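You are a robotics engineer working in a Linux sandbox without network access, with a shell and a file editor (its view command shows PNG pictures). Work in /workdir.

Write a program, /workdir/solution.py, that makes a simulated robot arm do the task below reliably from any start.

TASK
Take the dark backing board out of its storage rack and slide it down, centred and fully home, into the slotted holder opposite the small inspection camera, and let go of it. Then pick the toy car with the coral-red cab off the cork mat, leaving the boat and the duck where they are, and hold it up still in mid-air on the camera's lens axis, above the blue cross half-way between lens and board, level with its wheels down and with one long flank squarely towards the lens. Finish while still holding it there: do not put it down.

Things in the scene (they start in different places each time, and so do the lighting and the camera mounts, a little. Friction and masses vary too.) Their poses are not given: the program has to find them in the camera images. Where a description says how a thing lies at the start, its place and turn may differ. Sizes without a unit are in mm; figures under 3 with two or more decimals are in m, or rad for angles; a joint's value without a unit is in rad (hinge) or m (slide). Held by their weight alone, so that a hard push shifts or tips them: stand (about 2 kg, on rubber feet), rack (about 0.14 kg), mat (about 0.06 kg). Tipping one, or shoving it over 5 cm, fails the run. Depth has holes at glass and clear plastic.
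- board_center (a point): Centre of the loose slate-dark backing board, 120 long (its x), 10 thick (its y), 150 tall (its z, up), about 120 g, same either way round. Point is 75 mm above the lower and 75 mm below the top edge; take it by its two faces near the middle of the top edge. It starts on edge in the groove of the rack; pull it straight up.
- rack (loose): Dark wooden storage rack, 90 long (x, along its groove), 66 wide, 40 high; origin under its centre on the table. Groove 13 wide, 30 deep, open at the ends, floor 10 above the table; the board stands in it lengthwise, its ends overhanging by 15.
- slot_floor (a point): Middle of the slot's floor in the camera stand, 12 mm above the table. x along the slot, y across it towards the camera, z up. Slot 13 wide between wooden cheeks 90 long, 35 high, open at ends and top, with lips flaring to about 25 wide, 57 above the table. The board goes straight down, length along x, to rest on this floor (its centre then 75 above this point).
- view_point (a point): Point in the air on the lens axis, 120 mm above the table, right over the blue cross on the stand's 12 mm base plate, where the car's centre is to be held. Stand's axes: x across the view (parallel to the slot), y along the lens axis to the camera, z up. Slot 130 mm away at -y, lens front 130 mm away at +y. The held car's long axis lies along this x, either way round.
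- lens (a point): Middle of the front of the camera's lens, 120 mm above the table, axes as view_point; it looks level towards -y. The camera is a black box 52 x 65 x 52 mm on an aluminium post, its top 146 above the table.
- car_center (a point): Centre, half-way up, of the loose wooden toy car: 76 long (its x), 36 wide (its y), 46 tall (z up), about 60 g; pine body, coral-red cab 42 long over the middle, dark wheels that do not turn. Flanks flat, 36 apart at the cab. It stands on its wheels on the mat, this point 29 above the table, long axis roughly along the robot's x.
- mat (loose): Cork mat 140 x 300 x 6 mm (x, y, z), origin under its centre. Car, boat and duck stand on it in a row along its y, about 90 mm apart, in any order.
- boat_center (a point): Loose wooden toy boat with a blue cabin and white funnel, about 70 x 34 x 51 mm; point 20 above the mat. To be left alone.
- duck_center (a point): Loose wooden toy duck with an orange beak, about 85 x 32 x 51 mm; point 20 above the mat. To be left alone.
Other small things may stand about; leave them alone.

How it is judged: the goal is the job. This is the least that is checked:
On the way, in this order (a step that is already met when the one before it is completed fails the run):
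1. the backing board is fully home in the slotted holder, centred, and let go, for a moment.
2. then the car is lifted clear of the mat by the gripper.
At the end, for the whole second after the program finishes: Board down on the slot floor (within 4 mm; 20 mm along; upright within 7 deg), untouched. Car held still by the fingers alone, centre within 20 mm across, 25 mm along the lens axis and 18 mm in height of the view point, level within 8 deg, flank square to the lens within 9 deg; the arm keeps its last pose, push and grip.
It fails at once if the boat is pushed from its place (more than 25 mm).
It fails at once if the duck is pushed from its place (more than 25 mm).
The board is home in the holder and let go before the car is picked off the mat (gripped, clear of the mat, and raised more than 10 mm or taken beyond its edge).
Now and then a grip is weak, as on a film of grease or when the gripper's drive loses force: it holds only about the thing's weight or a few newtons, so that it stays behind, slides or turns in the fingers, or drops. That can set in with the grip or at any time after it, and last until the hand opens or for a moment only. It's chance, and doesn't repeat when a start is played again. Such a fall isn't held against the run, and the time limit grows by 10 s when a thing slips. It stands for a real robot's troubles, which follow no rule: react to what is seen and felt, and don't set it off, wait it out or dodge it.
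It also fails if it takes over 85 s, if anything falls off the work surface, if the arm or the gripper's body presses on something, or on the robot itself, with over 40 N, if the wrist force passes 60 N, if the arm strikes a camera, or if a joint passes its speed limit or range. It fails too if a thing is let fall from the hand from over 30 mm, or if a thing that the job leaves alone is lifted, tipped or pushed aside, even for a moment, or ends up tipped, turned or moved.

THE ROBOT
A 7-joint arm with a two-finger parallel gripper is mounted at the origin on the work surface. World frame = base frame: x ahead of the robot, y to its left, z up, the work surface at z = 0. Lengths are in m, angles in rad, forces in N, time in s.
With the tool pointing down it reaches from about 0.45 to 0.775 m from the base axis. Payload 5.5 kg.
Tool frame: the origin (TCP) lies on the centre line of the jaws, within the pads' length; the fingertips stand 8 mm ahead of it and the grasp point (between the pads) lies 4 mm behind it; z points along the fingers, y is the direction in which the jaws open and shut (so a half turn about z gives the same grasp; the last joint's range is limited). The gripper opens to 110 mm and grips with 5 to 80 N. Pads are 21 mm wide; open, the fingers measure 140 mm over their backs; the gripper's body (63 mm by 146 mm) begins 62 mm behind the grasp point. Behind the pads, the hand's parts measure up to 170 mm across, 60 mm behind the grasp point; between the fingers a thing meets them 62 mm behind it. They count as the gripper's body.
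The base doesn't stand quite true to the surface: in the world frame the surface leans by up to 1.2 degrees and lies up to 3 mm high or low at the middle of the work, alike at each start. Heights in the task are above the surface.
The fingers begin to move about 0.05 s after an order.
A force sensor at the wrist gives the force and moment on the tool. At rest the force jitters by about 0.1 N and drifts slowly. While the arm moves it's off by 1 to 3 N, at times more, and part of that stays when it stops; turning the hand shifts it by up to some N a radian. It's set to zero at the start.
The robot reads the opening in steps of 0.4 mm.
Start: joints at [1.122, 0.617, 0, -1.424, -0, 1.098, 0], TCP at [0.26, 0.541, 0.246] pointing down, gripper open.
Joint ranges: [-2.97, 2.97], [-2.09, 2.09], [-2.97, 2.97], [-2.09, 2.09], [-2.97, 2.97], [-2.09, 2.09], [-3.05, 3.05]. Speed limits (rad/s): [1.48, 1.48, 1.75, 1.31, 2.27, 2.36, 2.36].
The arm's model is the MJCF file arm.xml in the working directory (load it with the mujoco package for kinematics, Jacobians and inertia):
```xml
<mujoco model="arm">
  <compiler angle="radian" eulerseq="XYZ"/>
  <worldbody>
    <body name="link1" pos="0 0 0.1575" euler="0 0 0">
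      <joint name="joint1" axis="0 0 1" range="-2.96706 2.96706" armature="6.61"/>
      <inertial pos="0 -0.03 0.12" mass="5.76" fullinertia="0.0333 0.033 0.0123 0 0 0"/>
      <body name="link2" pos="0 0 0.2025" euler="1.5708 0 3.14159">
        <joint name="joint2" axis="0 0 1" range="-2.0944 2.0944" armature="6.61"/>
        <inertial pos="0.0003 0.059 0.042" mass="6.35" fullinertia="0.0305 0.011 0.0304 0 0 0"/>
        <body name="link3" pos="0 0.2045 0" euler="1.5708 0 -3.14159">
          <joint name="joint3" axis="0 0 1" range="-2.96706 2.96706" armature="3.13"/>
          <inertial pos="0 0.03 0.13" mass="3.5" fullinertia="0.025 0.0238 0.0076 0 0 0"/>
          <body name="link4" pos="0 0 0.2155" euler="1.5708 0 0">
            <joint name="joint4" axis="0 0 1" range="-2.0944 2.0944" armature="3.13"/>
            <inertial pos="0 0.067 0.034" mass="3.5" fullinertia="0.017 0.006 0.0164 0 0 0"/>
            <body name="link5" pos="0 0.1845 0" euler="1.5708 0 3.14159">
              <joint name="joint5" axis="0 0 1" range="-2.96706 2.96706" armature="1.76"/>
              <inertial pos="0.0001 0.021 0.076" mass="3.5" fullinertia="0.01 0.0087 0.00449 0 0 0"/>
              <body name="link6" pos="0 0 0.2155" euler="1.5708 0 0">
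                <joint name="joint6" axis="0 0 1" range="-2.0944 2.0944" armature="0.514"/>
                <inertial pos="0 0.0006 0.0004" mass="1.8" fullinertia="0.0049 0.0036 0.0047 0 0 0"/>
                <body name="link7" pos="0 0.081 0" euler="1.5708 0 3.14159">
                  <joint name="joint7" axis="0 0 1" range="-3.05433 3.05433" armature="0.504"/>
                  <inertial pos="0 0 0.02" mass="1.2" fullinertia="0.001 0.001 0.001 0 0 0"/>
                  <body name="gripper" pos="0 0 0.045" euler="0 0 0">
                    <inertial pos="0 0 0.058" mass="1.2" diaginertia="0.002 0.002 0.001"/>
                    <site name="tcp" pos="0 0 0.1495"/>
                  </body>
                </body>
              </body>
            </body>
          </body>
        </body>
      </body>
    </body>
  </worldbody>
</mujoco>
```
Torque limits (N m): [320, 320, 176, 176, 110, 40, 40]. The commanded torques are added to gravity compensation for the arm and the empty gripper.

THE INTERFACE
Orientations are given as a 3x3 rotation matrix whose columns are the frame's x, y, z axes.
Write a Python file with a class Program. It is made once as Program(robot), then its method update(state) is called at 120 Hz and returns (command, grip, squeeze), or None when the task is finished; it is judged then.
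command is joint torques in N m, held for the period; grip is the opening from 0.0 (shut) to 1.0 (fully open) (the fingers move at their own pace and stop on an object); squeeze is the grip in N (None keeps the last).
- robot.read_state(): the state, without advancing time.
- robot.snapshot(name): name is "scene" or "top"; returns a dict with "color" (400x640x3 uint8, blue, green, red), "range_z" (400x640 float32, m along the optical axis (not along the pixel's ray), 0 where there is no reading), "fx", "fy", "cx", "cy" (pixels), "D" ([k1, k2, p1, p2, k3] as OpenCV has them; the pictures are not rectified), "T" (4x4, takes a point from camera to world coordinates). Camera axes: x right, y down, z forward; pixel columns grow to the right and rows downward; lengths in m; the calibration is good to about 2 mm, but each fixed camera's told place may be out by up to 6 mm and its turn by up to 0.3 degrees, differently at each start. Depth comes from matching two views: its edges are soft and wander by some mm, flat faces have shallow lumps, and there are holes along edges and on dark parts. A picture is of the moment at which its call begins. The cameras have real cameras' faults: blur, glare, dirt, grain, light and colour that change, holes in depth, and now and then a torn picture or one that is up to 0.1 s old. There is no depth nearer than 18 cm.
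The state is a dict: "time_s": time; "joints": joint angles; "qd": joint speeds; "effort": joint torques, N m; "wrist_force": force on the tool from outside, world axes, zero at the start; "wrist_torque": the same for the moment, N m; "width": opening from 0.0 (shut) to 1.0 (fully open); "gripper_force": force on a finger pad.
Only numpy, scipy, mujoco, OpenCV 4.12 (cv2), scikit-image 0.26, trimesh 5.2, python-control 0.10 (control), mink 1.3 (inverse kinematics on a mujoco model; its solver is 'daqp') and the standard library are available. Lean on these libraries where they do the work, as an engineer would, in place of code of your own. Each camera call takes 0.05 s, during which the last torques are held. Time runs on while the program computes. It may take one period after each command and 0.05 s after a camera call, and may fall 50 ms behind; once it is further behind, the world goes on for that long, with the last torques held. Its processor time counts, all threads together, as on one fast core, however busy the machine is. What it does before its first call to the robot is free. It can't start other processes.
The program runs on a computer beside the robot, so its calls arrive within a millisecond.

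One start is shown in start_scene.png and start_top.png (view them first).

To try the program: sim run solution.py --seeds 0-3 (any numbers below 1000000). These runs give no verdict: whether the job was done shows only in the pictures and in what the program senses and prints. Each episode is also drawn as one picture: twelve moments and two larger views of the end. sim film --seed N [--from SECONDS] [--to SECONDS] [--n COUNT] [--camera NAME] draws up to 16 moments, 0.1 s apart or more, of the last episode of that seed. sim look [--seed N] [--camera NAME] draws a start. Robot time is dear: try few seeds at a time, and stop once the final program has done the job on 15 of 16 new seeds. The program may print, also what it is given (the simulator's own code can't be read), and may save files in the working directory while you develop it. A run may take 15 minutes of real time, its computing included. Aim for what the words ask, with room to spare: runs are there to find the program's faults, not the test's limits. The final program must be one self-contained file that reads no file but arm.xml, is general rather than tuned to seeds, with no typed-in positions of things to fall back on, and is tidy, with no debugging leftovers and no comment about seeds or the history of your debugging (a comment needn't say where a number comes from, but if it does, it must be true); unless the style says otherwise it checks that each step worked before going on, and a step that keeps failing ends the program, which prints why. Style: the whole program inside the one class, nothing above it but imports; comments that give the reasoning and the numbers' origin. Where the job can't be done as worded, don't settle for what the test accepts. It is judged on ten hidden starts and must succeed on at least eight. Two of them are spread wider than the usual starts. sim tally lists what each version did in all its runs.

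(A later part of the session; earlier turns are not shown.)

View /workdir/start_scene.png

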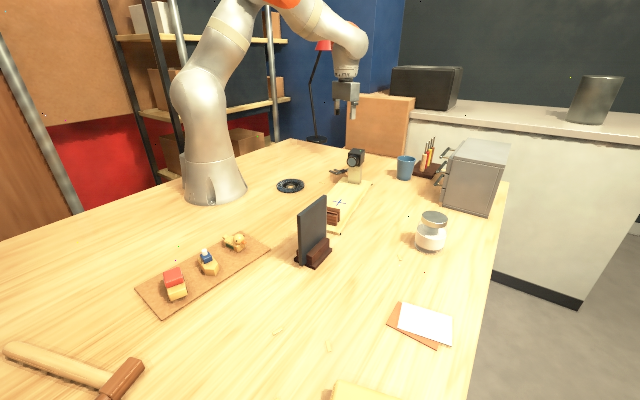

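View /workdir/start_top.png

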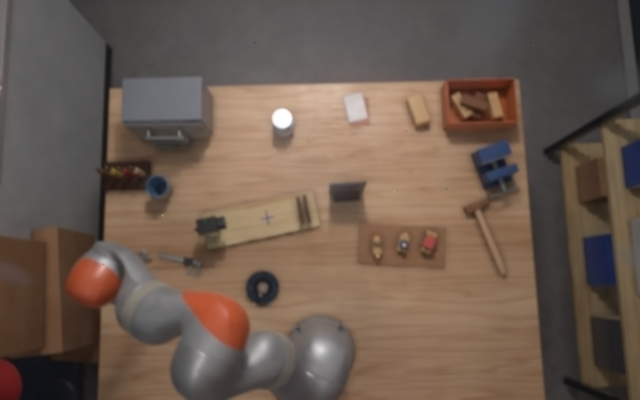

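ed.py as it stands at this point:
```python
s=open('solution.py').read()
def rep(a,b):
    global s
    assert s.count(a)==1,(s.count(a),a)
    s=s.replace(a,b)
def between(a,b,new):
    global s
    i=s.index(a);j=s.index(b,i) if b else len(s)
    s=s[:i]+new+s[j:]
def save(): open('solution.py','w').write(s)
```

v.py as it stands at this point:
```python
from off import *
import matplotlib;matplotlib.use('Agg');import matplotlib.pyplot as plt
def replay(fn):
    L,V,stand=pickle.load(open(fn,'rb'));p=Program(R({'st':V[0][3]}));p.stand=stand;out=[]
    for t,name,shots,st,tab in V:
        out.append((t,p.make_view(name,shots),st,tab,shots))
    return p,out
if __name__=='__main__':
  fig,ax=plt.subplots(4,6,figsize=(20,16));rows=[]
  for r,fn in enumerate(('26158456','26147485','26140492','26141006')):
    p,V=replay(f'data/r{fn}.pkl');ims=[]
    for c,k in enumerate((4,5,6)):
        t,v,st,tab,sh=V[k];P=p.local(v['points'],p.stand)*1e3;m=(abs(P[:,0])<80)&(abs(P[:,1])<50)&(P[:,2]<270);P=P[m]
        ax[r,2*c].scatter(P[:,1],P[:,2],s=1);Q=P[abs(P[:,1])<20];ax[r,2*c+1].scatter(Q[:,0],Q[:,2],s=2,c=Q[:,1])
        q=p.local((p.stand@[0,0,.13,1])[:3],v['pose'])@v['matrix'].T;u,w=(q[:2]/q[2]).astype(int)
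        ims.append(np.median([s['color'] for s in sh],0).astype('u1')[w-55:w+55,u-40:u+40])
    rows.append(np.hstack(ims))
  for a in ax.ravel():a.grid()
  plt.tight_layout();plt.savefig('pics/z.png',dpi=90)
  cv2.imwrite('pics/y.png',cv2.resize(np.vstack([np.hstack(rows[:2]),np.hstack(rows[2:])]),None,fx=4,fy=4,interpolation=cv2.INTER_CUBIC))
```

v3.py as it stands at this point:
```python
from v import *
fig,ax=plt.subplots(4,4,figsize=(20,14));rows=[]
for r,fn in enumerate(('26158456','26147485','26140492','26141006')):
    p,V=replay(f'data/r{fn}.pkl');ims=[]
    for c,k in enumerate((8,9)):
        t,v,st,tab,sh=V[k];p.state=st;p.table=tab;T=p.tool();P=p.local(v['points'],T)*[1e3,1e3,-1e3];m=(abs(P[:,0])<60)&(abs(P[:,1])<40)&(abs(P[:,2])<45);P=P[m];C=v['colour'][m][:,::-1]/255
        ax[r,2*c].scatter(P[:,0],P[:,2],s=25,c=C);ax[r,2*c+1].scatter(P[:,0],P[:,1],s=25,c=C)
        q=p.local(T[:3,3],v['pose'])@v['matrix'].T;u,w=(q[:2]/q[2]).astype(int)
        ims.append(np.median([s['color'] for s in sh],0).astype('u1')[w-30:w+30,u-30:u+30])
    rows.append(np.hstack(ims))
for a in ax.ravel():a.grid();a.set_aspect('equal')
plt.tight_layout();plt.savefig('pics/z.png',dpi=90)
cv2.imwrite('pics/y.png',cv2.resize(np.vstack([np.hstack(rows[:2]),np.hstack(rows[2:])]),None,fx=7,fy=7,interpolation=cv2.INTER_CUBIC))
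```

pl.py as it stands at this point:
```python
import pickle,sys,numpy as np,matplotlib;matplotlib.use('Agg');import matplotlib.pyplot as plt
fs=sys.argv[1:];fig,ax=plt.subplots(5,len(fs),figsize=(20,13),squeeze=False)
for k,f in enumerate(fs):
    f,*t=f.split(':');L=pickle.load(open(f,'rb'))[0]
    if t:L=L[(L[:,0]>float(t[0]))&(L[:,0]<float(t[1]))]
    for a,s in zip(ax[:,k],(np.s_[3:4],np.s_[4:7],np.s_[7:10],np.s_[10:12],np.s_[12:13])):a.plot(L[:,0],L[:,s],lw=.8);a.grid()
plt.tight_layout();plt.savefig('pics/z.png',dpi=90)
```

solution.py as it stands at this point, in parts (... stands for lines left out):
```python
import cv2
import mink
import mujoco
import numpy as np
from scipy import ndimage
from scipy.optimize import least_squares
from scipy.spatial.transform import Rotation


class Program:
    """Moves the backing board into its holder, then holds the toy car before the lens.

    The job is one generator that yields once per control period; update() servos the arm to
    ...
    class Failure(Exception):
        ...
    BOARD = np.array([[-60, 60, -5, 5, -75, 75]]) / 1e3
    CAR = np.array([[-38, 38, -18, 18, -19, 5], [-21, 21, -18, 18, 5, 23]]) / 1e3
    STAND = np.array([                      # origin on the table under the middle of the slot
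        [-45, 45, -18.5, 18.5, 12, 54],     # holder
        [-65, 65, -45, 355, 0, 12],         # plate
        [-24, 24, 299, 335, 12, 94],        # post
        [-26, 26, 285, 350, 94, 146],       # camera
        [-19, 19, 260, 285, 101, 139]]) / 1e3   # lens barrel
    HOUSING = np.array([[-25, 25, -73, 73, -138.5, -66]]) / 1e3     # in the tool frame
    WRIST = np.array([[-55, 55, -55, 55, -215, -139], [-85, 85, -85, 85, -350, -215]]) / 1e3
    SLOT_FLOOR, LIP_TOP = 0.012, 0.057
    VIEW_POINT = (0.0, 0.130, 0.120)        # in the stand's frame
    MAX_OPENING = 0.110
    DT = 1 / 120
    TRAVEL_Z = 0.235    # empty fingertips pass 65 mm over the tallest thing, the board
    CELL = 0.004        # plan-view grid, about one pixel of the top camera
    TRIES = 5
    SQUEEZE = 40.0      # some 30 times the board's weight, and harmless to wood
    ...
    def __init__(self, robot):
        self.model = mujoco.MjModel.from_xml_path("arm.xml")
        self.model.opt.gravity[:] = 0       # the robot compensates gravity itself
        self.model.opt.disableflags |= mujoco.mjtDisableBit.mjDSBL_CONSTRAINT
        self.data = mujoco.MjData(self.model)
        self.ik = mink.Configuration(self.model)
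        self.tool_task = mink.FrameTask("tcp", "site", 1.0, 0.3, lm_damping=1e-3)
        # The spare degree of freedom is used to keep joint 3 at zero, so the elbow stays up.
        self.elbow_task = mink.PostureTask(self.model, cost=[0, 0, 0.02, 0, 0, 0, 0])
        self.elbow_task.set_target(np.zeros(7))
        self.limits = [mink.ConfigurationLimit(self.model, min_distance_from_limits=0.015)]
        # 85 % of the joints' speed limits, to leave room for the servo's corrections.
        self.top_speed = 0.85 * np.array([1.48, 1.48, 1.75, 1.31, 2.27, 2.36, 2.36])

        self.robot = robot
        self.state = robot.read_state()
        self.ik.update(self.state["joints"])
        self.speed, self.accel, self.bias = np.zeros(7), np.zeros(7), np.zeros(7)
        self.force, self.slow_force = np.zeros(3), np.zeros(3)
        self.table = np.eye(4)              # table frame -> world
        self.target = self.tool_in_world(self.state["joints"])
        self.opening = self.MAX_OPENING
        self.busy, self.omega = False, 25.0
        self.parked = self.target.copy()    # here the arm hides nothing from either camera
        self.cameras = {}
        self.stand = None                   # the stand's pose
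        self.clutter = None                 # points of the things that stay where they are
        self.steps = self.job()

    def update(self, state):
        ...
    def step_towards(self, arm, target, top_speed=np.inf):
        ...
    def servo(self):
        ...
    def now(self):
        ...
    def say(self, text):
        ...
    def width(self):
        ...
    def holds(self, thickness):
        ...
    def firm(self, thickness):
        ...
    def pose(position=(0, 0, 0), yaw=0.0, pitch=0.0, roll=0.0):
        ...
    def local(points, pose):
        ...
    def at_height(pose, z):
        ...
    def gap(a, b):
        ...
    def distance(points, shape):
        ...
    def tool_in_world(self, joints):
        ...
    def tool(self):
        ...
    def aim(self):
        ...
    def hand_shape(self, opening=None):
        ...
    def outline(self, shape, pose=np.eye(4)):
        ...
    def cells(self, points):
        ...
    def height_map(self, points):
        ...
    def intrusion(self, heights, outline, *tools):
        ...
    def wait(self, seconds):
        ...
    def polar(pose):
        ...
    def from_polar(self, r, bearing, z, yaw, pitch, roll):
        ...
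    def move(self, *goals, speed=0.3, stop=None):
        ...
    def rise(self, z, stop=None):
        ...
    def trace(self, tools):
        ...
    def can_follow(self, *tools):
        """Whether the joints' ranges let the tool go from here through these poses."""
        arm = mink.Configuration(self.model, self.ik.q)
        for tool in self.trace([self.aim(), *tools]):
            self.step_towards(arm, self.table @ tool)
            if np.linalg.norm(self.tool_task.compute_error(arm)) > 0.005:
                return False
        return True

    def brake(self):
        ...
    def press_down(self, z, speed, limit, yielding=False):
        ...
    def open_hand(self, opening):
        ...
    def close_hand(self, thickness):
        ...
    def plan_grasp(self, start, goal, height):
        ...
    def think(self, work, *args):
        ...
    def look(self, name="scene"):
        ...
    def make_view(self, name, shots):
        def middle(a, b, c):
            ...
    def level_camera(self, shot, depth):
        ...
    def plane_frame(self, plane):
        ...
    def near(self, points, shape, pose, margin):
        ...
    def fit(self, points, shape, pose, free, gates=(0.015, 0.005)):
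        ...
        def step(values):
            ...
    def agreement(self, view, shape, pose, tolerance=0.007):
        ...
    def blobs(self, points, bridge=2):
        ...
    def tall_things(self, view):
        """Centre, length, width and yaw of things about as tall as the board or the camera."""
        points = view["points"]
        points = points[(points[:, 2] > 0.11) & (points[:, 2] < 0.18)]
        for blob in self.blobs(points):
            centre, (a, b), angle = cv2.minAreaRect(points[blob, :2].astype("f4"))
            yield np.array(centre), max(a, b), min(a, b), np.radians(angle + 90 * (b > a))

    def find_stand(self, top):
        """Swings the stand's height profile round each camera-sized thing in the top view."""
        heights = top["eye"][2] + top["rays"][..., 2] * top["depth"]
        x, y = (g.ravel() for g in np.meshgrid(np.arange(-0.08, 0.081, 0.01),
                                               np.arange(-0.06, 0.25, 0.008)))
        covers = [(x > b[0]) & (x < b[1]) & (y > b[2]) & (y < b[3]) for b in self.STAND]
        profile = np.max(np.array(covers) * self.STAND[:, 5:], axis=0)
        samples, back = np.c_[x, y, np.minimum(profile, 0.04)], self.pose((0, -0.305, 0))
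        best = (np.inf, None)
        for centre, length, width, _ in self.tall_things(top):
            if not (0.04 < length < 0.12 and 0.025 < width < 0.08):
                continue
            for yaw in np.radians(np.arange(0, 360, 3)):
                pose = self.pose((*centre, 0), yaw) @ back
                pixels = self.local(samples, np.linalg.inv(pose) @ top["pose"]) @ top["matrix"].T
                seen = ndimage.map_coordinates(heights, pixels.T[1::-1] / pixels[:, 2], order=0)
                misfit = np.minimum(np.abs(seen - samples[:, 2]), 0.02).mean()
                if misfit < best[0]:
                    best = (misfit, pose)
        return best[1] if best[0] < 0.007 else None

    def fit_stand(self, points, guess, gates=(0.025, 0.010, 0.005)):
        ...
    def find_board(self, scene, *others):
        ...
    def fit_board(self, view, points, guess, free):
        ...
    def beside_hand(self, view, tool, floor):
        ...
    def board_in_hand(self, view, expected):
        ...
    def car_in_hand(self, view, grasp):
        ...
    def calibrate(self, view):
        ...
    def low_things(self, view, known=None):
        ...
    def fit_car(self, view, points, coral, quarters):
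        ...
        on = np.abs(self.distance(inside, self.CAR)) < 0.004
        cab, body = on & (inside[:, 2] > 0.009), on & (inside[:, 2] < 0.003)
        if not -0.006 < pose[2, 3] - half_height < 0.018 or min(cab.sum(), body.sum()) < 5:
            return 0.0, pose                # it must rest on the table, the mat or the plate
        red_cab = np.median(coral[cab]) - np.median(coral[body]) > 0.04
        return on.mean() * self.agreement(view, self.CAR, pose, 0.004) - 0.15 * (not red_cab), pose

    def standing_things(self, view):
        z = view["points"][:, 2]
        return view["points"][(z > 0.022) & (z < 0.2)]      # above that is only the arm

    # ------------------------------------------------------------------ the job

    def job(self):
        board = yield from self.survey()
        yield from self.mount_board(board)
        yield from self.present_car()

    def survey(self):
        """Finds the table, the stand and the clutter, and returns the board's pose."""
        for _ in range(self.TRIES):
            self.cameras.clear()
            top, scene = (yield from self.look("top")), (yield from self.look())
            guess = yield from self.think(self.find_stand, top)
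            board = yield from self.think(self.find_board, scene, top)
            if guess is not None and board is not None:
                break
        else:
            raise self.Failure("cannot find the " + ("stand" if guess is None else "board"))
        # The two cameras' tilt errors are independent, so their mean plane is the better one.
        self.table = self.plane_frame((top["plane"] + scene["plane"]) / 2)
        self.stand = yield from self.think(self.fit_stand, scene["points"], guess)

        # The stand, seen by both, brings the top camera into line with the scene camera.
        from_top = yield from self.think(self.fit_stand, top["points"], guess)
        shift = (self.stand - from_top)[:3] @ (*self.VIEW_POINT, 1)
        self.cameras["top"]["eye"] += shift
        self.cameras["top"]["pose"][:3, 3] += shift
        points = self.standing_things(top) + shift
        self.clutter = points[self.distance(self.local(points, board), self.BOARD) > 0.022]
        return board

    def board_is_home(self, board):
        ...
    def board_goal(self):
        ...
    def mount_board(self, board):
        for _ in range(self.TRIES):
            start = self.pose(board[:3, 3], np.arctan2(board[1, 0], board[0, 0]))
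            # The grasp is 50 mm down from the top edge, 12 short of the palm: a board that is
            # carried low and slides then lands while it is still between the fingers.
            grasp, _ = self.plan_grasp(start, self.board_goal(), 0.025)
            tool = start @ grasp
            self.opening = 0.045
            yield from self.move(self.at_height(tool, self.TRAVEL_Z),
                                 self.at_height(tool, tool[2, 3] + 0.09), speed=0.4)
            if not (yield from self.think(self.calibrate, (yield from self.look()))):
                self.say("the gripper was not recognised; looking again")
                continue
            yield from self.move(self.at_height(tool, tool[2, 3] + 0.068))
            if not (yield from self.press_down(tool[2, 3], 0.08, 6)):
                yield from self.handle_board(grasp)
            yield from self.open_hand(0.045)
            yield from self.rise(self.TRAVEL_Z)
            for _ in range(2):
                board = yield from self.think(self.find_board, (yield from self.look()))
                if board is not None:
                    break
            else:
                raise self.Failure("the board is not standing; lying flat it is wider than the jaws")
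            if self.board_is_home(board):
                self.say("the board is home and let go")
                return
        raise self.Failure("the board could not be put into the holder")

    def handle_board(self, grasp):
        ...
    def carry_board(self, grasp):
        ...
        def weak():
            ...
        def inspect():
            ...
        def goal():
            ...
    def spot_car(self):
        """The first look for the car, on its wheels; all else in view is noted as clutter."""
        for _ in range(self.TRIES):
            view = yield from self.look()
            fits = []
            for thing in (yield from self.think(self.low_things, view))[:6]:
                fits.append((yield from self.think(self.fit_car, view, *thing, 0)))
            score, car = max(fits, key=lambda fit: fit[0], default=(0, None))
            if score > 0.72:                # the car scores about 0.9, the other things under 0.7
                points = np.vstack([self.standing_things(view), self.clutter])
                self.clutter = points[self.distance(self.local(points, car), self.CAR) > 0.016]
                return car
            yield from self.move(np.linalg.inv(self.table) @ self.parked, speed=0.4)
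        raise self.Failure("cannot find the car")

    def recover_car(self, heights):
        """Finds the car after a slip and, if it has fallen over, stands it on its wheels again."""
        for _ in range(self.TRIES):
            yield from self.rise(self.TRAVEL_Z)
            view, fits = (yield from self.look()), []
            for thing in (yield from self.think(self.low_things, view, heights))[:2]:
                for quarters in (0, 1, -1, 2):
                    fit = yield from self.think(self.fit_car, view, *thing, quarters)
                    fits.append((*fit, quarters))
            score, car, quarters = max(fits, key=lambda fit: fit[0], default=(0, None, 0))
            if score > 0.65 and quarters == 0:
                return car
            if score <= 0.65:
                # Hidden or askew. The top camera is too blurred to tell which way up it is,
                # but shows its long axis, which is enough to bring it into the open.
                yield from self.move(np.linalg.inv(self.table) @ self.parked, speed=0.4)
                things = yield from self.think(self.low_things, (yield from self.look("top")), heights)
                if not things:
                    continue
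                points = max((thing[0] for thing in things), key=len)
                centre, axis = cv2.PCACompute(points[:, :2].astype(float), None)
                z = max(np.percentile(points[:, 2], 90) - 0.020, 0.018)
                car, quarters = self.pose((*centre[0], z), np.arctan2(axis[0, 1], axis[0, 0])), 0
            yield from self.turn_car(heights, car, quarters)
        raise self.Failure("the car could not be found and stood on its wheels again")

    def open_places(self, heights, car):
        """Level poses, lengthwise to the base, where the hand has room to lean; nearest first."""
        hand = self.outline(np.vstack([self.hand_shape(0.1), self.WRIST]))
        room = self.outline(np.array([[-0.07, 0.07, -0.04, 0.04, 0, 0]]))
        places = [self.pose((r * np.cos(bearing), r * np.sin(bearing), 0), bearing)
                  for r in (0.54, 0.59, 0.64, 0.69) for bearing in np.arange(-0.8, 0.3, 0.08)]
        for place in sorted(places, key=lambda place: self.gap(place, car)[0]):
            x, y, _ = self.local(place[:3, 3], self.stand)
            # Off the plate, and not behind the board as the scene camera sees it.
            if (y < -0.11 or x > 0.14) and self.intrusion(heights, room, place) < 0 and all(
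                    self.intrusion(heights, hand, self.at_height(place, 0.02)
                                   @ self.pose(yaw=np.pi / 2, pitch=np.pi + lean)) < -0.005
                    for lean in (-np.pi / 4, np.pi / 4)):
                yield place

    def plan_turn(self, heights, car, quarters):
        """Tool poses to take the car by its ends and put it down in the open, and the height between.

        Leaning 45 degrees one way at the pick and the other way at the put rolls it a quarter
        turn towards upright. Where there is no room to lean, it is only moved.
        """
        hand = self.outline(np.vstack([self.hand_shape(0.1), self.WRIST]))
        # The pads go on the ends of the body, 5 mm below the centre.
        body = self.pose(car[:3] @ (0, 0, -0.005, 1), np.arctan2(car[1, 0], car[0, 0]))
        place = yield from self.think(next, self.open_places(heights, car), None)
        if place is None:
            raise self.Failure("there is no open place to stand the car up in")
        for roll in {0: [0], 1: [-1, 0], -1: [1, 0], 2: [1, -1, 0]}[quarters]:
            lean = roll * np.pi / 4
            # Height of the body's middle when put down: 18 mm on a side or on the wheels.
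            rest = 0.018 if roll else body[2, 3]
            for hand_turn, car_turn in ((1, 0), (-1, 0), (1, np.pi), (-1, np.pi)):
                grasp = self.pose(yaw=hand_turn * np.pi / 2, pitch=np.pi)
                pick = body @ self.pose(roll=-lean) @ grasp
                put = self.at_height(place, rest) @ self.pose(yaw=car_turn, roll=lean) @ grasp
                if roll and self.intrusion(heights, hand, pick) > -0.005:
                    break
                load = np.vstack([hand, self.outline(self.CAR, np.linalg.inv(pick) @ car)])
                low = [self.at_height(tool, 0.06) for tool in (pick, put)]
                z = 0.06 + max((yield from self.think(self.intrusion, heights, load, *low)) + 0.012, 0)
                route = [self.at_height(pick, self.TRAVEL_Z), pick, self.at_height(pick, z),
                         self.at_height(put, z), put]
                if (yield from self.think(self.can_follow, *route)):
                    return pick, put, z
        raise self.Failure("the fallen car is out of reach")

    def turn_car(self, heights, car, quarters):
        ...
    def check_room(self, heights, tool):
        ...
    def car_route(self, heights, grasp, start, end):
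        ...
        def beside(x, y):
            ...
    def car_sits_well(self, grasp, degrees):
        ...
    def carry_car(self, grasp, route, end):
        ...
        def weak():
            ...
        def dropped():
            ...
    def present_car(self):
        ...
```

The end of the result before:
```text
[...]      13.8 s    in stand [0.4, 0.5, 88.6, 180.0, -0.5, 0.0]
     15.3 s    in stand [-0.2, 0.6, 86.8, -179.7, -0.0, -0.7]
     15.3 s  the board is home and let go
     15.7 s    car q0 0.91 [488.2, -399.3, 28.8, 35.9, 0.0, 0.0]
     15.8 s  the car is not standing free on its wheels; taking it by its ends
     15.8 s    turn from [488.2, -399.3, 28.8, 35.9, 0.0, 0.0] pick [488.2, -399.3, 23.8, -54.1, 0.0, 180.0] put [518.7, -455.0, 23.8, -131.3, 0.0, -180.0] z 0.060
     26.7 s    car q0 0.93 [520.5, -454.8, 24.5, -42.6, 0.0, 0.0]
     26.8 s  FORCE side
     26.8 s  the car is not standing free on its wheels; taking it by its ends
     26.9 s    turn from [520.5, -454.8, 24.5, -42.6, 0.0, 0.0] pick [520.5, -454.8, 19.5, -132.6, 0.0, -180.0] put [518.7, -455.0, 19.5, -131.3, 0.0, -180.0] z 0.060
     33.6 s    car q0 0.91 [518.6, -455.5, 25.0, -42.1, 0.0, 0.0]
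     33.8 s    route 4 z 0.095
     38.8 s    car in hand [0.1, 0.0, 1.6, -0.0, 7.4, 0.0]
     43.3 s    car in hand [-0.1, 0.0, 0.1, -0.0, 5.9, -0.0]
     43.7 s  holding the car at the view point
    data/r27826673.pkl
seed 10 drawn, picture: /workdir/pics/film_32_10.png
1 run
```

```bash
cd /workdir; python - <<'E'
from ed import *
rep('''        heights = top["eye"][2] + top["rays"][..., 2] * top["depth"]
''','')
between("                pixels = self.local(samples","                misfit =",'''                seen = self.seen_heights(top, self.local(samples, np.linalg.inv(pose)))
''')
rep("    def find_stand(self, top):",'''    def seen_heights(self, view, points):
        """The height of whatever a view shows in the direction of each point."""
        pixels = self.local(points, view["pose"]) @ view["matrix"].T
        u, v = np.round(pixels[:, :2] / pixels[:, 2:]).astype(int).T
        u, v = np.clip(u, 0, view["depth"].shape[1] - 1), np.clip(v, 0, view["depth"].shape[0] - 1)
        return view["eye"][2] + view["rays"][v, u, 2] * view["depth"][v, u]

    def find_stand(self, top):''')
between("        room = self.outline","    def plan_turn",'''        room = self.outline(np.array([[-0.06, 0.06, -0.04, 0.04, 0, 0]]))
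        places = [self.pose((r * np.cos(bearing), r * np.sin(bearing), 0), bearing)
                  for r in (0.52, 0.56, 0.6, 0.64, 0.68, 0.72) for bearing in np.arange(-0.8, 0.5, 0.07)]
        for place in sorted(places, key=lambda place: self.gap(place, car)[0]):
            # Bare table (the mat is 6 mm thick) that the scene camera has in sight.
            ground = self.seen_heights(self.before_pick, self.local(room, np.linalg.inv(place)))
            if np.percentile(np.abs(ground), 90) < 0.0035 and all(
                    self.intrusion(heights, hand, self.at_height(place, 0.02)
                                   @ self.pose(yaw=np.pi / 2, pitch=np.pi + lean)) < -0.005
                    for lean in (-np.pi / 4, np.pi / 4)):
                yield place

''')
rep("> 0.016]\n                return car","> 0.016]\n                self.before_pick = view\n                return car")
rep("points of the things that stay where they are\n","points of the things that stay where they are\n        self.before_pick = None             # the scene with the board home and the car on the mat\n")
save()
E
cat > o5.py <<'E'
from v import *
inv=np.linalg.inv
def run(g):
    try:
        while True: next(g)
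    except StopIteration as e: return e.value
for fn in ('27826673','27312247','27444625','27670760'):
    p,V=replay(f'data/r{fn}.pkl');k=[i for i,x in enumerate(V) if .38<x[2]['width']<.45 and i>4][1];t,v,st,tab,sh=V[k];p.state=st;p.table=tab;p.ik.update(st['joints']);p.target=p.tool_in_world(st['joints'])
    car=max((p.fit_car(v,*t,0) for t in p.low_things(v)[:4]),key=lambda x:x[0])[1]
    pts=np.vstack([p.standing_things(v),p.standing_things(V[0][1])]);p.clutter=pts[p.distance(p.local(pts,car),p.CAR)>.016];p.before_pick=v;h=p.height_map(p.clutter)
    t=time.time();pl=list(p.open_places(h,car));print(fn,len(pl),time.time()-t,[f(x)[:2].tolist() for x in pl[:5]])
    for x in pl[::max(1,len(pl)//4)]:
      for q in(1,-1,2):
        c=p.at_height(x,.018)@p.pose(roll=q*np.pi/2)
        try:
            t=time.time();a,b,z=run(p.plan_turn(h,c,q));print('  ',q,f(a),f(b),round(z,3),round(time.time()-t,2))
        except p.Failure as e:print(e)
E
OMP_NUM_THREADS=1 python o5.py
```

```text
27826673 0 0.03466486930847168 []
27312247 3 0.03985738754272461 [[675.9, 74.6], [669.0, 121.7], [658.9, 168.2]]
   1 [675.3  79.6  18.  -83.7   0.  180. ] [675.9  74.6  18.  -83.7   0.  180. ] 0.06 0.08
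   -1 [676.4  69.7  18.  -83.7   0.  180. ] [675.9  74.6  18.  -83.7   0.  180. ] 0.06 0.08
   2 [675.9  74.6  23.  -83.7   0.  180. ] [675.9  74.6  23.  -83.7   0.  180. ] 0.06 0.13
   1 [668.1 126.7  18.  -79.7   0.  180. ] [669.  121.7  18.  -79.7   0.  180. ] 0.06 0.08
   -1 [669.9 116.8  18.  -79.7   0.  180. ] [669.  121.7  18.  -79.7   0.  180. ] 0.06 0.08
   2 [669.  121.7  23.  -79.7   0.  180. ] [669.  121.7  23.  -79.7   0.  180. ] 0.06 0.13
   1 [657.6 173.1  18.  -75.7   0.  180. ] [658.9 168.2  18.  -75.7   0.  180. ] 0.06 0.08
   -1 [660.1 163.4  18.  -75.7   0.  180. ] [658.9 168.2  18.  -75.7   0.  180. ] 0.06 0.08
   2 [658.9 168.2  23.  -75.7   0.  180. ] [658.9 168.2  23.  -75.7   0.  180. ] 0.06 0.13
27444625 12 0.03852653503417969 [[362.3, -373.0], [476.9, -426.8], [390.2, -401.7], [537.2, -416.9], [612.3, -295.8]]
   1 [ 365.9 -369.5   18.  -135.8    0.  -180. ] [ 362.3 -373.    18.  -135.8    0.  -180. ] 0.06 0.14
   -1 [ 358.7 -376.5   18.  -135.8    0.  -180. ] [ 362.3 -373.    18.  -135.8    0.  -180. ] 0.06 0.12
   2 [ 362.3 -373.    23.  -135.8    0.  -180. ] [ 362.3 -373.    23.  -135.8    0.  -180. ] 0.06 0.21
   1 [ 540.3 -413.    18.  -127.8    0.  -180. ] [ 537.2 -416.9   18.  -127.8    0.  -180. ] 0.06 0.12
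   -1 [ 534.1 -420.9   18.  -127.8    0.  -180. ] [ 537.2 -416.9   18.  -127.8    0.  -180. ] 0.06 0.12
   2 [ 537.2 -416.9   23.  -127.8    0.  -180. ] [ 537.2 -416.9   23.  -127.8    0.  -180. ] 0.06 0.2
   1 [ 601.1 -396.4   18.  -123.8    0.   180. ] [ 598.3 -400.6   18.  -123.8    0.   180. ] 0.06 0.11
   -1 [ 595.5 -404.7   18.  -123.8    0.   180. ] [ 598.3 -400.6   18.  -123.8    0.   180. ] 0.06 0.11
   2 [ 598.3 -400.6   23.  -123.8    0.   180. ] [ 598.3 -400.6   23.  -123.8    0.   180. ] 0.06 0.2
   1 [ 670.5 -262.4   18.  -111.8    0.  -180. ] [ 668.6 -267.1   18.  -111.8    0.  -180. ] 0.06 0.1
   -1 [ 666.8 -271.7   18.  -111.8    0.  -180. ] [ 668.6 -267.1   18.  -111.8    0.  -180. ] 0.06 0.1
   2 [ 668.6 -267.1   23.  -111.8    0.  -180. ] [ 668.6 -267.1   23.  -111.8    0.  -180. ] 0.06 0.17
27670760 4 0.04090309143066406 [[629.7, 114.6], [709.6, -121.8], [624.8, -357.8], [598.3, -400.6]]
   1 [628.8 119.5  18.  -79.7   0.  180. ] [629.7 114.6  18.  -79.7   0.  180. ] 0.06 0.08
   -1 [630.6 109.7  18.  -79.7   0.  180. ] [629.7 114.6  18.  -79.7   0.  180. ] 0.06 0.08
   2 [629.7 114.6  23.  -79.7   0.  180. ] [629.7 114.6  23.  -79.7   0.  180. ] 0.06 0.12
   1 [ 710.5 -116.9   18.   -99.7    0.  -180. ] [ 709.6 -121.8   18.   -99.7    0.  -180. ] 0.06 0.11
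   -1 [ 708.8 -126.7   18.   -99.7    0.  -180. ] [ 709.6 -121.8   18.   -99.7    0.  -180. ] 0.06 0.1
   2 [ 709.6 -121.8   23.   -99.7    0.  -180. ] [ 709.6 -121.8   23.   -99.7    0.  -180. ] 0.06 0.19
   1 [ 627.3 -353.4   18.  -119.8    0.  -180. ] [ 624.8 -357.8   18.  -119.8    0.  -180. ] 0.06 0.12
   -1 [ 622.3 -362.1   18.  -119.8    0.  -180. ] [ 624.8 -357.8   18.  -119.8    0.  -180. ] 0.06 0.12
   2 [ 624.8 -357.8   23.  -119.8    0.  -180. ] [ 624.8 -357.8   23.  -119.8    0.  -180. ] 0.06 0.21
   1 [ 601.1 -396.4   18.  -123.8    0.   180. ] [ 598.3 -400.6   18.  -123.8    0.   180. ] 0.06 0.12
   -1 [ 595.5 -404.7   18.  -123.8    0.   180. ] [ 598.3 -400.6   18.  -123.8    0.   180. ] 0.06 0.12
   2 [ 598.3 -400.6   23.  -123.8    0.   180. ] [ 598.3 -400.6   23.  -123.8    0.   180. ] 0.06 0.21
```

```bash
cd /workdir; python - <<'E'
from ed import *
rep("            self.step_towards(arm, self.table @ tool)\n","            for _ in range(2):\n                self.step_towards(arm, self.table @ tool)\n")
save()
E
sed -i 's/pts=np.vstack(\[p.standing_things(v),p.standing_things(V\[0\]\[1\])\]);/b=p.find_board(V[1][1]);tp=p.standing_things(V[0][1]);tp=tp+(p.stand-p.fit_stand(V[0][1]["points"],p.stand))[:3]@[0,.13,.12,1];pts=np.vstack([p.standing_things(v),tp[p.distance(p.local(tp,b),p.BOARD)>.022]]);/' o5.py
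cat >> o5.py <<'E'
    if fn=='27826673': fig,ax=plt.subplots(2,4,figsize=(20,14));n=0
    X,Y=np.meshgrid(np.arange(.2,.9,.004),np.arange(-.6,.5,.004));G=np.c_[X.ravel(),Y.ravel(),0*X.ravel()]
    ax[0,n].pcolormesh(X,Y,p.seen_heights(v,G).reshape(X.shape),vmin=-.006,vmax=.008,cmap='turbo');ax[1,n].pcolormesh(X,Y,h[p.cells(G)].reshape(X.shape),vmin=0,vmax=.16)
    for x in pl: ax[1,n].plot(*x[:2,3],'r.')
    n+=1
plt.tight_layout();plt.savefig('pics/z.png',dpi=85)
E
OMP_NUM_THREADS=1 python o5.py
```

View /workdir/pics/z.png

```text
27826673 6 0.03363180160522461 [[590.1, -337.9], [624.8, -357.8], [612.3, -295.8], [648.3, -313.2], [631.5, -252.2]]
   1 [ 592.6 -333.5   18.  -119.8   45.  -180. ] [ 590.1 -337.9   18.  -119.8  -45.  -180. ] 0.06 0.05
   -1 [ 587.6 -342.2   18.  -119.8  -45.  -180. ] [ 590.1 -337.9   18.  -119.8   45.  -180. ] 0.06 0.05
   2 [ 590.1 -337.9   23.  -119.8  -45.  -180. ] [ 590.1 -337.9   18.  -119.8   45.  -180. ] 0.06 0.05
   1 [ 627.3 -353.4   18.  -119.8   45.  -180. ] [ 624.8 -357.8   18.  -119.8  -45.  -180. ] 0.06 0.05
   -1 [ 622.3 -362.1   18.  -119.8  -45.  -180. ] [ 624.8 -357.8   18.  -119.8   45.  -180. ] 0.06 0.05
   2 [ 624.8 -357.8   23.  -119.8  -45.  -180. ] [ 624.8 -357.8   18.  -119.8   45.  -180. ] 0.06 0.05
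   1 [ 614.5 -291.3   18.  -115.8   45.   180. ] [ 612.3 -295.8   18.  -115.8  -45.  -180. ] 0.06 0.04
   -1 [ 610.1 -300.3   18.  -115.8  -45.  -180. ] [ 612.3 -295.8   18.  -115.8   45.   180. ] 0.06 0.05
   2 [ 612.3 -295.8   23.  -115.8  -45.  -180. ] [ 612.3 -295.8   18.  -115.8   45.   180. ] 0.06 0.05
   1 [ 650.5 -308.7   18.  -115.8   45.   180. ] [ 648.3 -313.2   18.  -115.8  -45.  -180. ] 0.06 0.04
   -1 [ 646.1 -317.7   18.  -115.8  -45.  -180. ] [ 648.3 -313.2   18.  -115.8   45.   180. ] 0.06 0.05
   2 [ 648.3 -313.2   23.  -115.8  -45.  -180. ] [ 648.3 -313.2   18.  -115.8   45.   180. ] 0.06 0.05
   1 [ 633.3 -247.6   18.  -111.8   45.   180. ] [ 631.5 -252.2   18.  -111.8  -45.  -180. ] 0.06 0.04
   -1 [ 629.6 -256.9   18.  -111.8    0.  -180. ] [ 631.5 -252.2   18.  -111.8    0.  -180. ] 0.06 0.04
   2 [ 631.5 -252.2   23.  -111.8  -45.  -180. ] [ 631.5 -252.2   18.  -111.8   45.   180. ] 0.06 0.05
   1 [ 670.5 -262.4   18.  -111.8   45.   180. ] [ 668.6 -267.1   18.  -111.8  -45.  -180. ] 0.06 0.04
   -1 [ 666.8 -271.7   18.  -111.8    0.  -180. ] [ 668.6 -267.1   18.  -111.8    0.  -180. ] 0.06 0.04
   2 [ 668.6 -267.1   23.  -111.8  -45.  -180. ] [ 668.6 -267.1   18.  -111.8   45.   180. ] 0.06 0.04
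27312247 17 0.04211592674255371 [[505.6, -392.4], [621.7, -152.1], [647.6, -207.4], [537.2, -416.9], [630.8, -108.3]]
   1 [ 508.7 -388.4   18.  -127.8   45.  -180. ] [ 505.6 -392.4   18.  -127.8  -45.  -180. ] 0.06 0.05
   -1 [ 502.5 -396.3   18.  -127.8  -45.  -180. ] [ 505.6 -392.4   18.  -127.8   45.  -180. ] 0.06 0.05
   2 [ 505.6 -392.4   23.  -127.8  -45.  -180. ] [ 505.6 -392.4   18.  -127.8   45.  -180. ] 0.06 0.05
   1 [ 631.6 -103.3   18.   -99.7   45.  -180. ] [ 630.8 -108.3   18.   -99.7  -45.  -180. ] 0.06 0.04
   -1 [ 629.9 -113.2   18.   -99.7  -45.  -180. ] [ 630.8 -108.3   18.   -99.7   45.  -180. ] 0.06 0.05
   2 [ 630.8 -108.3   23.   -99.7  -45.  -180. ] [ 630.8 -108.3   18.   -99.7   45.  -180. ] 0.06 0.05
   1 [ 700.6 -166.3   18.  -103.8   45.   180. ] [ 699.4 -171.1   18.  -103.8  -45.  -180. ] 0.06 0.05
   -1 [ 698.2 -176.    18.  -103.8  -45.  -180. ] [ 699.4 -171.1   18.  -103.8   45.   180. ] 0.06 0.05
   2 [ 699.4 -171.1   23.  -103.8  -45.  -180. ] [ 699.4 -171.1   18.  -103.8   45.   180. ] 0.06 0.05
   1 [679.3  32.2  18.  -87.7  45.  180. ] [ 679.5   27.2   18.   -87.7  -45.  -180. ] 0.06 0.04
   -1 [ 679.7   22.2   18.   -87.7  -45.  -180. ] [679.5  27.2  18.  -87.7  45.  180. ] 0.06 0.04
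   2 [ 679.5   27.2   23.   -87.7  -45.  -180. ] [679.5  27.2  18.  -87.7  45.  180. ] 0.06 0.04
   1 [643.9 218.7  18.  -71.7  45.  180. ] [ 645.5  213.9   18.   -71.7  -45.  -180. ] 0.06 0.04
   -1 [ 647.1  209.2   18.   -71.7  -45.  -180. ] [645.5 213.9  18.  -71.7  45.  180. ] 0.06 0.04
   2 [ 645.5  213.9   23.   -71.7  -45.  -180. ] [645.5 213.9  18.  -71.7  45.  180. ] 0.06 0.04
27444625 15 0.037386178970336914 [[590.1, -337.9], [362.3, -373.0], [476.9, -426.8], [390.2, -401.7], [594.3, -237.4]]
   1 [ 592.6 -333.5   18.  -119.8   45.  -180. ] [ 590.1 -337.9   18.  -119.8  -45.  -180. ] 0.06 0.05
   -1 [ 587.6 -342.2   18.  -119.8  -45.  -180. ] [ 590.1 -337.9   18.  -119.8   45.  -180. ] 0.06 0.05
   2 [ 590.1 -337.9   23.  -119.8  -45.  -180. ] [ 590.1 -337.9   18.  -119.8   45.  -180. ] 0.06 0.05
   1 [ 393.7 -398.2   18.  -135.8   45.   180. ] [ 390.2 -401.7   18.  -135.8  -45.  -180. ] 0.06 0.05
   -1 [ 386.6 -405.2   18.  -135.8  -45.  -180. ] [ 390.2 -401.7   18.  -135.8   45.   180. ] 0.06 0.05
   2 [ 390.2 -401.7   23.  -135.8  -45.  -180. ] [ 390.2 -401.7   18.  -135.8   45.   180. ] 0.06 0.05
   1 [ 614.5 -291.3   18.  -115.8   45.   180. ] [ 612.3 -295.8   18.  -115.8  -45.  -180. ] 0.06 0.05
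   -1 [ 610.1 -300.3   18.  -115.8  -45.  -180. ] [ 612.3 -295.8   18.  -115.8   45.   180. ] 0.06 0.05
   2 [ 612.3 -295.8   23.  -115.8  -45.  -180. ] [ 612.3 -295.8   18.  -115.8   45.   180. ] 0.06 0.05
   1 [ 633.3 -247.6   18.  -111.8   45.   180. ] [ 631.5 -252.2   18.  -111.8  -45.  -180. ] 0.06 0.05
   -1 [ 629.6 -256.9   18.  -111.8  -45.  -180. ] [ 631.5 -252.2   18.  -111.8   45.   180. ] 0.06 0.05
   2 [ 631.5 -252.2   23.  -111.8  -45.  -180. ] [ 631.5 -252.2   18.  -111.8   45.   180. ] 0.06 0.05
   1 [ 670.5 -262.4   18.  -111.8    0.  -180. ] [ 668.6 -267.1   18.  -111.8    0.  -180. ] 0.06 0.04
   -1 [ 666.8 -271.7   18.  -111.8  -45.  -180. ] [ 668.6 -267.1   18.  -111.8   45.   180. ] 0.06 0.05
   2 [ 668.6 -267.1   23.  -111.8  -45.  -180. ] [ 668.6 -267.1   18.  -111.8   45.   180. ] 0.06 0.05
27670760 24 0.04414796829223633 [[591.4, -101.5], [597.0, -59.9], [599.7, -18.0], [599.5, 24.0], [630.8, -108.3]]
   1 [ 592.2  -96.6   18.   -99.7   45.  -180. ] [ 591.4 -101.5   18.   -99.7  -45.  -180. ] 0.06 0.04
   -1 [ 590.5 -106.4   18.   -99.7  -45.  -180. ] [ 591.4 -101.5   18.   -99.7   45.  -180. ] 0.06 0.04
   2 [ 591.4 -101.5   23.   -99.7  -45.  -180. ] [ 591.4 -101.5   18.   -99.7   45.  -180. ] 0.06 0.05
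   1 [639.9 -14.2  18.  -91.7  45.  180. ] [ 639.7  -19.2   18.   -91.7  -45.  -180. ] 0.06 0.04
   -1 [ 639.6  -24.2   18.   -91.7  -45.  -180. ] [639.7 -19.2  18.  -91.7  45.  180. ] 0.06 0.04
   2 [ 639.7  -19.2   23.   -91.7  -45.  -180. ] [639.7 -19.2  18.  -91.7  45.  180. ] 0.06 0.05
   1 [ 420.6 -369.7   18.  -131.8   45.   180. ] [ 417.3 -373.4   18.  -131.8  -45.  -180. ] 0.06 0.06
   -1 [ 414.  -377.2   18.  -131.8  -45.  -180. ] [ 417.3 -373.4   18.  -131.8   45.   180. ] 0.06 0.05
   2 [ 417.3 -373.4   23.  -131.8  -45.  -180. ] [ 417.3 -373.4   18.  -131.8   45.   180. ] 0.06 0.05
   1 [ 393.7 -398.2   18.  -135.8   45.   180. ] [ 390.2 -401.7   18.  -135.8  -45.  -180. ] 0.06 0.05
   -1 [ 386.6 -405.2   18.  -135.8  -45.  -180. ] [ 390.2 -401.7   18.  -135.8   45.   180. ] 0.06 0.05
   2 [ 390.2 -401.7   23.  -135.8  -45.  -180. ] [ 390.2 -401.7   18.  -135.8   45.   180. ] 0.06 0.05
```

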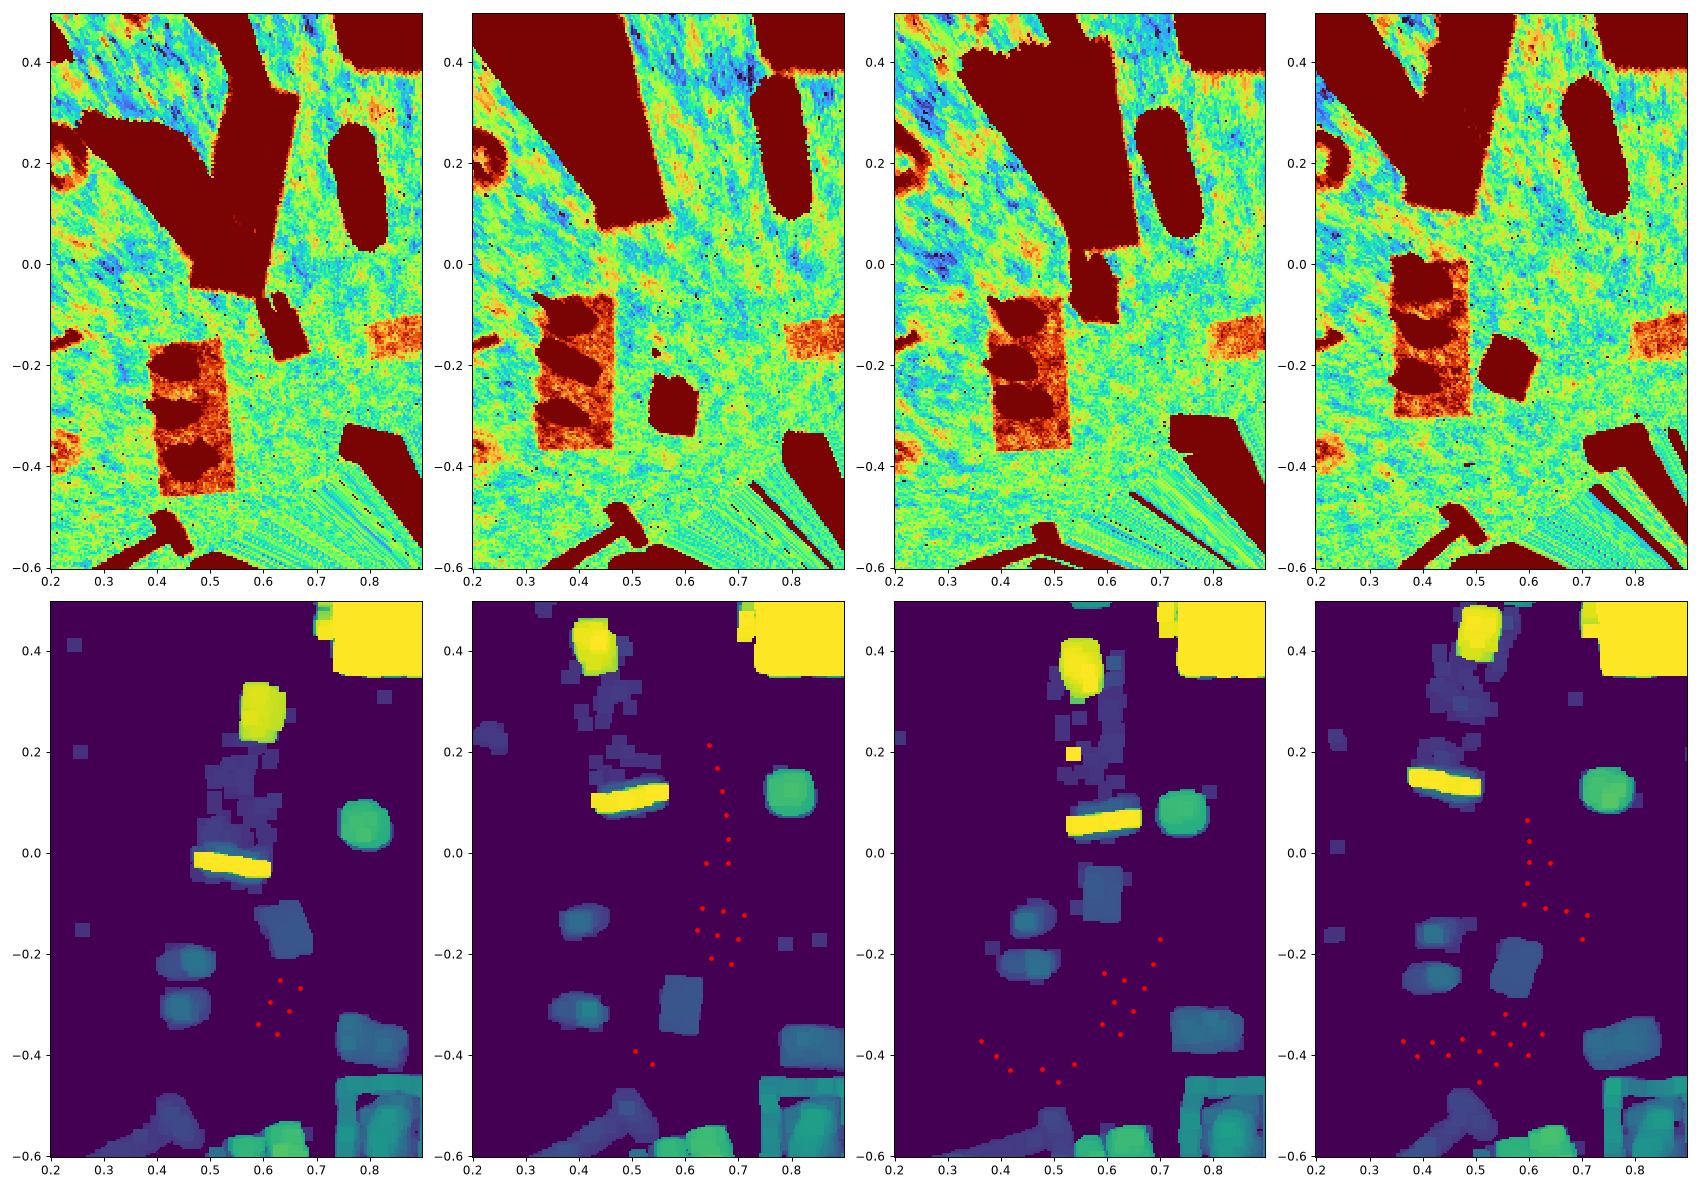

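```bash
cd /workdir; python - <<'E'
from ed import *
rep("from scipy.spatial.transform","from scipy.spatial import KDTree\nfrom scipy.spatial.transform")
between("    def standing_things","    # ------------------------------------------------------------------ the job",'''    def standing_things(self, view):
        """Points of all that the hand could hit, without stray specks; higher up is only the arm."""
        z = view["points"][:, 2]
        points = view["points"][(z > 0.022) & (z < 0.2)]
        return points[KDTree(points).query(points, [5], distance_upper_bound=0.01)[0][:, 0] < 0.01]

''')
rep("points = self.standing_things(top) + shift","points = (yield from self.think(self.standing_things, top)) + shift")
rep("np.vstack([self.standing_things(view), self.clutter])","np.vstack([(yield from self.think(self.standing_things, view)), self.clutter])")
between("            # Bare table (the mat","                yield place",'''            # Bare table (the mat is 6 mm thick) that the scene camera has in sight. The hand is
            # tried 10 mm too low, which leaves room for the car to end up a little off.
            ground = self.seen_heights(self.before_pick, self.local(room, np.linalg.inv(place)))
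            if np.percentile(np.abs(ground), 90) < 0.0035 and all(
                    self.intrusion(heights, hand, self.at_height(place, 0.008)
                                   @ self.pose(yaw=np.pi / 2, pitch=np.pi + lean)) < -0.005
                    for lean in (-np.pi / 4, np.pi / 4)):
''')
save()
E
(cat solution.py tail.py; sed s/ROOF/False/ inj2.py) > dev_e.py; sim run dev_e.py --seeds 10 | grep -v "board in"
(cat solution.py tail.py; sed s/ROOF/True/ inj2.py) > dev_f.py; sim run dev_f.py --seeds 2| grep -v "board in"
```

```text
seed 10: ran (72.93 s, 0.05 s of it while the program computed)
  peaks (forces smoothed over 0.04 s; joint_speed as a share of its limit): {'wrist_N': 10.8, 'joint_speed': 0.95}
  printed:
     13.9 s    in stand [1.2, 0.4, 88.9, -180.0, 0.0, -0.0]
     15.4 s    in stand [0.5, 0.3, 87.6, 179.8, -0.0, -0.5]
     15.4 s  the board is home and let go
     15.8 s    car q0 0.91 [488.3, -399.4, 29.2, 35.7, 0.0, 0.0]
     15.9 s  the car is not standing free on its wheels; taking it by its ends
     15.9 s    turn from [488.3, -399.4, 29.2, 35.7, 0.0, 0.0] pick [488.3, -399.4, 24.2, -54.3, 0.0, -180.0] put [612.3, -295.8, 24.2, -115.8, 0.0, -180.0] z 0.060
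     27.0 s    car q0 0.81 [612.5, -293.3, 22.9, -26.4, 0.0, 0.0]
     27.1 s  FORCE side
     27.1 s  the car is not standing free on its wheels; taking it by its ends
     27.1 s    turn from [612.5, -293.3, 22.9, -26.4, 0.0, 0.0] pick [612.5, -293.3, 17.9, -116.4, 45.0, 180.0] put [612.3, -295.8, 18.0, -115.8, -45.0, -180.0] z 0.060
     38.0 s    car q1 0.63 [626.3, -296.2, 17.9, -1.5, 0.0, 90.0]
     38.0 s    car q-1 0.68 [622.5, -304.4, 17.9, -50.8, 0.0, -90.0]
     38.0 s  the car is not standing free on its wheels; taking it by its ends
     38.1 s    turn from [622.5, -304.4, 17.9, -50.8, 0.0, -90.0] pick [618.6, -307.6, 17.9, -140.8, -45.0, -180.0] put [612.3, -295.8, 18.0, -115.8, 45.0, 180.0] z 0.060
     41.9 s    car q1 0.63 [626.0, -296.1, 17.8, -1.0, 0.0, 90.0]
     41.9 s    car q-1 0.67 [622.5, -303.6, 17.8, -50.6, 0.0, -90.0]
     41.9 s  the car is not standing free on its wheels; taking it by its ends
     42.0 s    turn from [622.5, -303.6, 17.8, -50.6, 0.0, -90.0] pick [618.6, -306.7, 17.8, -140.6, -45.0, -180.0] put [612.3, -295.8, 18.0, -115.8, 45.0, 180.0] z 0.060
     51.5 s    car q0 0.94 [616.5, -296.5, 22.8, -25.8, 0.0, 0.0]
     51.6 s    route 4 z 0.095
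     57.8 s    car in hand [-0.2, -0.0, 0.5, -0.0, -0.5, -0.0]
     61.7 s    car in hand [0.5, 0.0, -1.5, -0.0, -3.8, 0.0]
     62.1 s  the grip on the car is weak or has slipped; taking it afresh
     65.9 s    car q0 0.92 [568.7, 112.5, 35.4, -9.6, 0.0, 0.0]
     66.0 s    route 2 z 0.095
     69.6 s    car in hand [-1.8, 0.0, -1.3, 0.0, 0.4, 0.0]
     71.2 s    car in hand [-0.9, 0.0, -3.0, -0.0, -2.0, -0.0]
     71.6 s  holding the car at the view point
    data/r28004735.pkl
seed 10 drawn, picture: /workdir/pics/film_33_10.png
1 run
seed 2: ran (88.98 s, 0.1 s of it while the program computed)
  peaks (forces smoothed over 0.04 s; joint_speed as a share of its limit): {'wrist_N': 12.67, 'joint_speed': 0.79}
  printed:
      7.7 s  the grip on the board is weak or has slipped; setting it down
      8.4 s    in stand [205.0, -336.6, 87.2, 82.7, 0.0, -0.0]
     18.4 s    in stand [-0.9, 0.5, 89.7, 179.9, 0.2, -0.2]
     19.9 s    in stand [-1.4, 0.4, 86.0, 179.3, -1.5, 0.1]
     19.9 s  the board is home and let go
     20.3 s    car q0 0.93 [426.9, -62.2, 27.3, 10.1, 0.0, 0.0]
     20.4 s  the car is not standing free on its wheels; taking it by its ends
     20.5 s    turn from [426.9, -62.2, 27.3, 10.1, 0.0, 0.0] pick [426.9, -62.2, 22.3, -79.9, 0.0, 180.0] put [597.0, -59.9, 22.3, -95.7, 0.0, -180.0] z 0.060
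     30.6 s    car q0 0.91 [595.0, -59.3, 22.7, -4.4, 0.0, 0.0]
     30.7 s  FORCE side
     30.7 s  the car is not standing free on its wheels; taking it by its ends
     30.7 s    turn from [595.0, -59.3, 22.7, -4.4, 0.0, 0.0] pick [595.0, -59.3, 17.7, -94.4, 45.0, -180.0] put [597.0, -59.9, 18.0, -95.7, -45.0, -180.0] z 0.060
     45.4 s  the car is not standing free on its wheels; taking it by its ends
     45.4 s    turn from [593.5, -59.4, 18.0, -13.9, 0.0, 0.0] pick [593.5, -59.4, 13.0, -103.9, 0.0, -180.0] put [597.0, -59.9, 13.0, -95.7, 0.0, -180.0] z 0.060
     57.1 s  the car is not standing free on its wheels; taking it by its ends
     57.1 s    turn from [590.6, -57.4, 18.0, -6.9, 0.0, 0.0] pick [590.6, -57.4, 13.0, -96.9, 0.0, -180.0] put [597.0, -59.9, 13.0, -95.7, 0.0, -180.0] z 0.060
     66.1 s    car q1 0.91 [597.2, -66.4, 18.2, -1.3, 0.0, 90.0]
     66.2 s  the car is not standing free on its wheels; taking it by its ends
     66.2 s  FORCE roof
     66.2 s    turn from [597.2, -66.4, 18.2, -1.3, 0.0, 90.0] pick [597.3, -61.4, 18.2, -91.3, -45.0, -180.0] put [597.0, -59.9, 18.0, -95.7, 45.0, -180.0] z 0.060
     77.2 s    car q0 0.91 [595.0, -59.7, 22.7, -3.8, 0.0, 0.0]
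     77.3 s    route 4 z 0.095
     83.5 s    car in hand [1.2, -0.0, -0.6, 0.0, -2.0, -0.0]
     87.3 s    car in hand [-0.1, 0.0, -1.2, 0.0, -4.4, 0.0]
     87.7 s  holding the car at the view point
    data/r28231493.pkl
seed 2 drawn, picture: /workdir/pics/film_34_2.png
1 run
```

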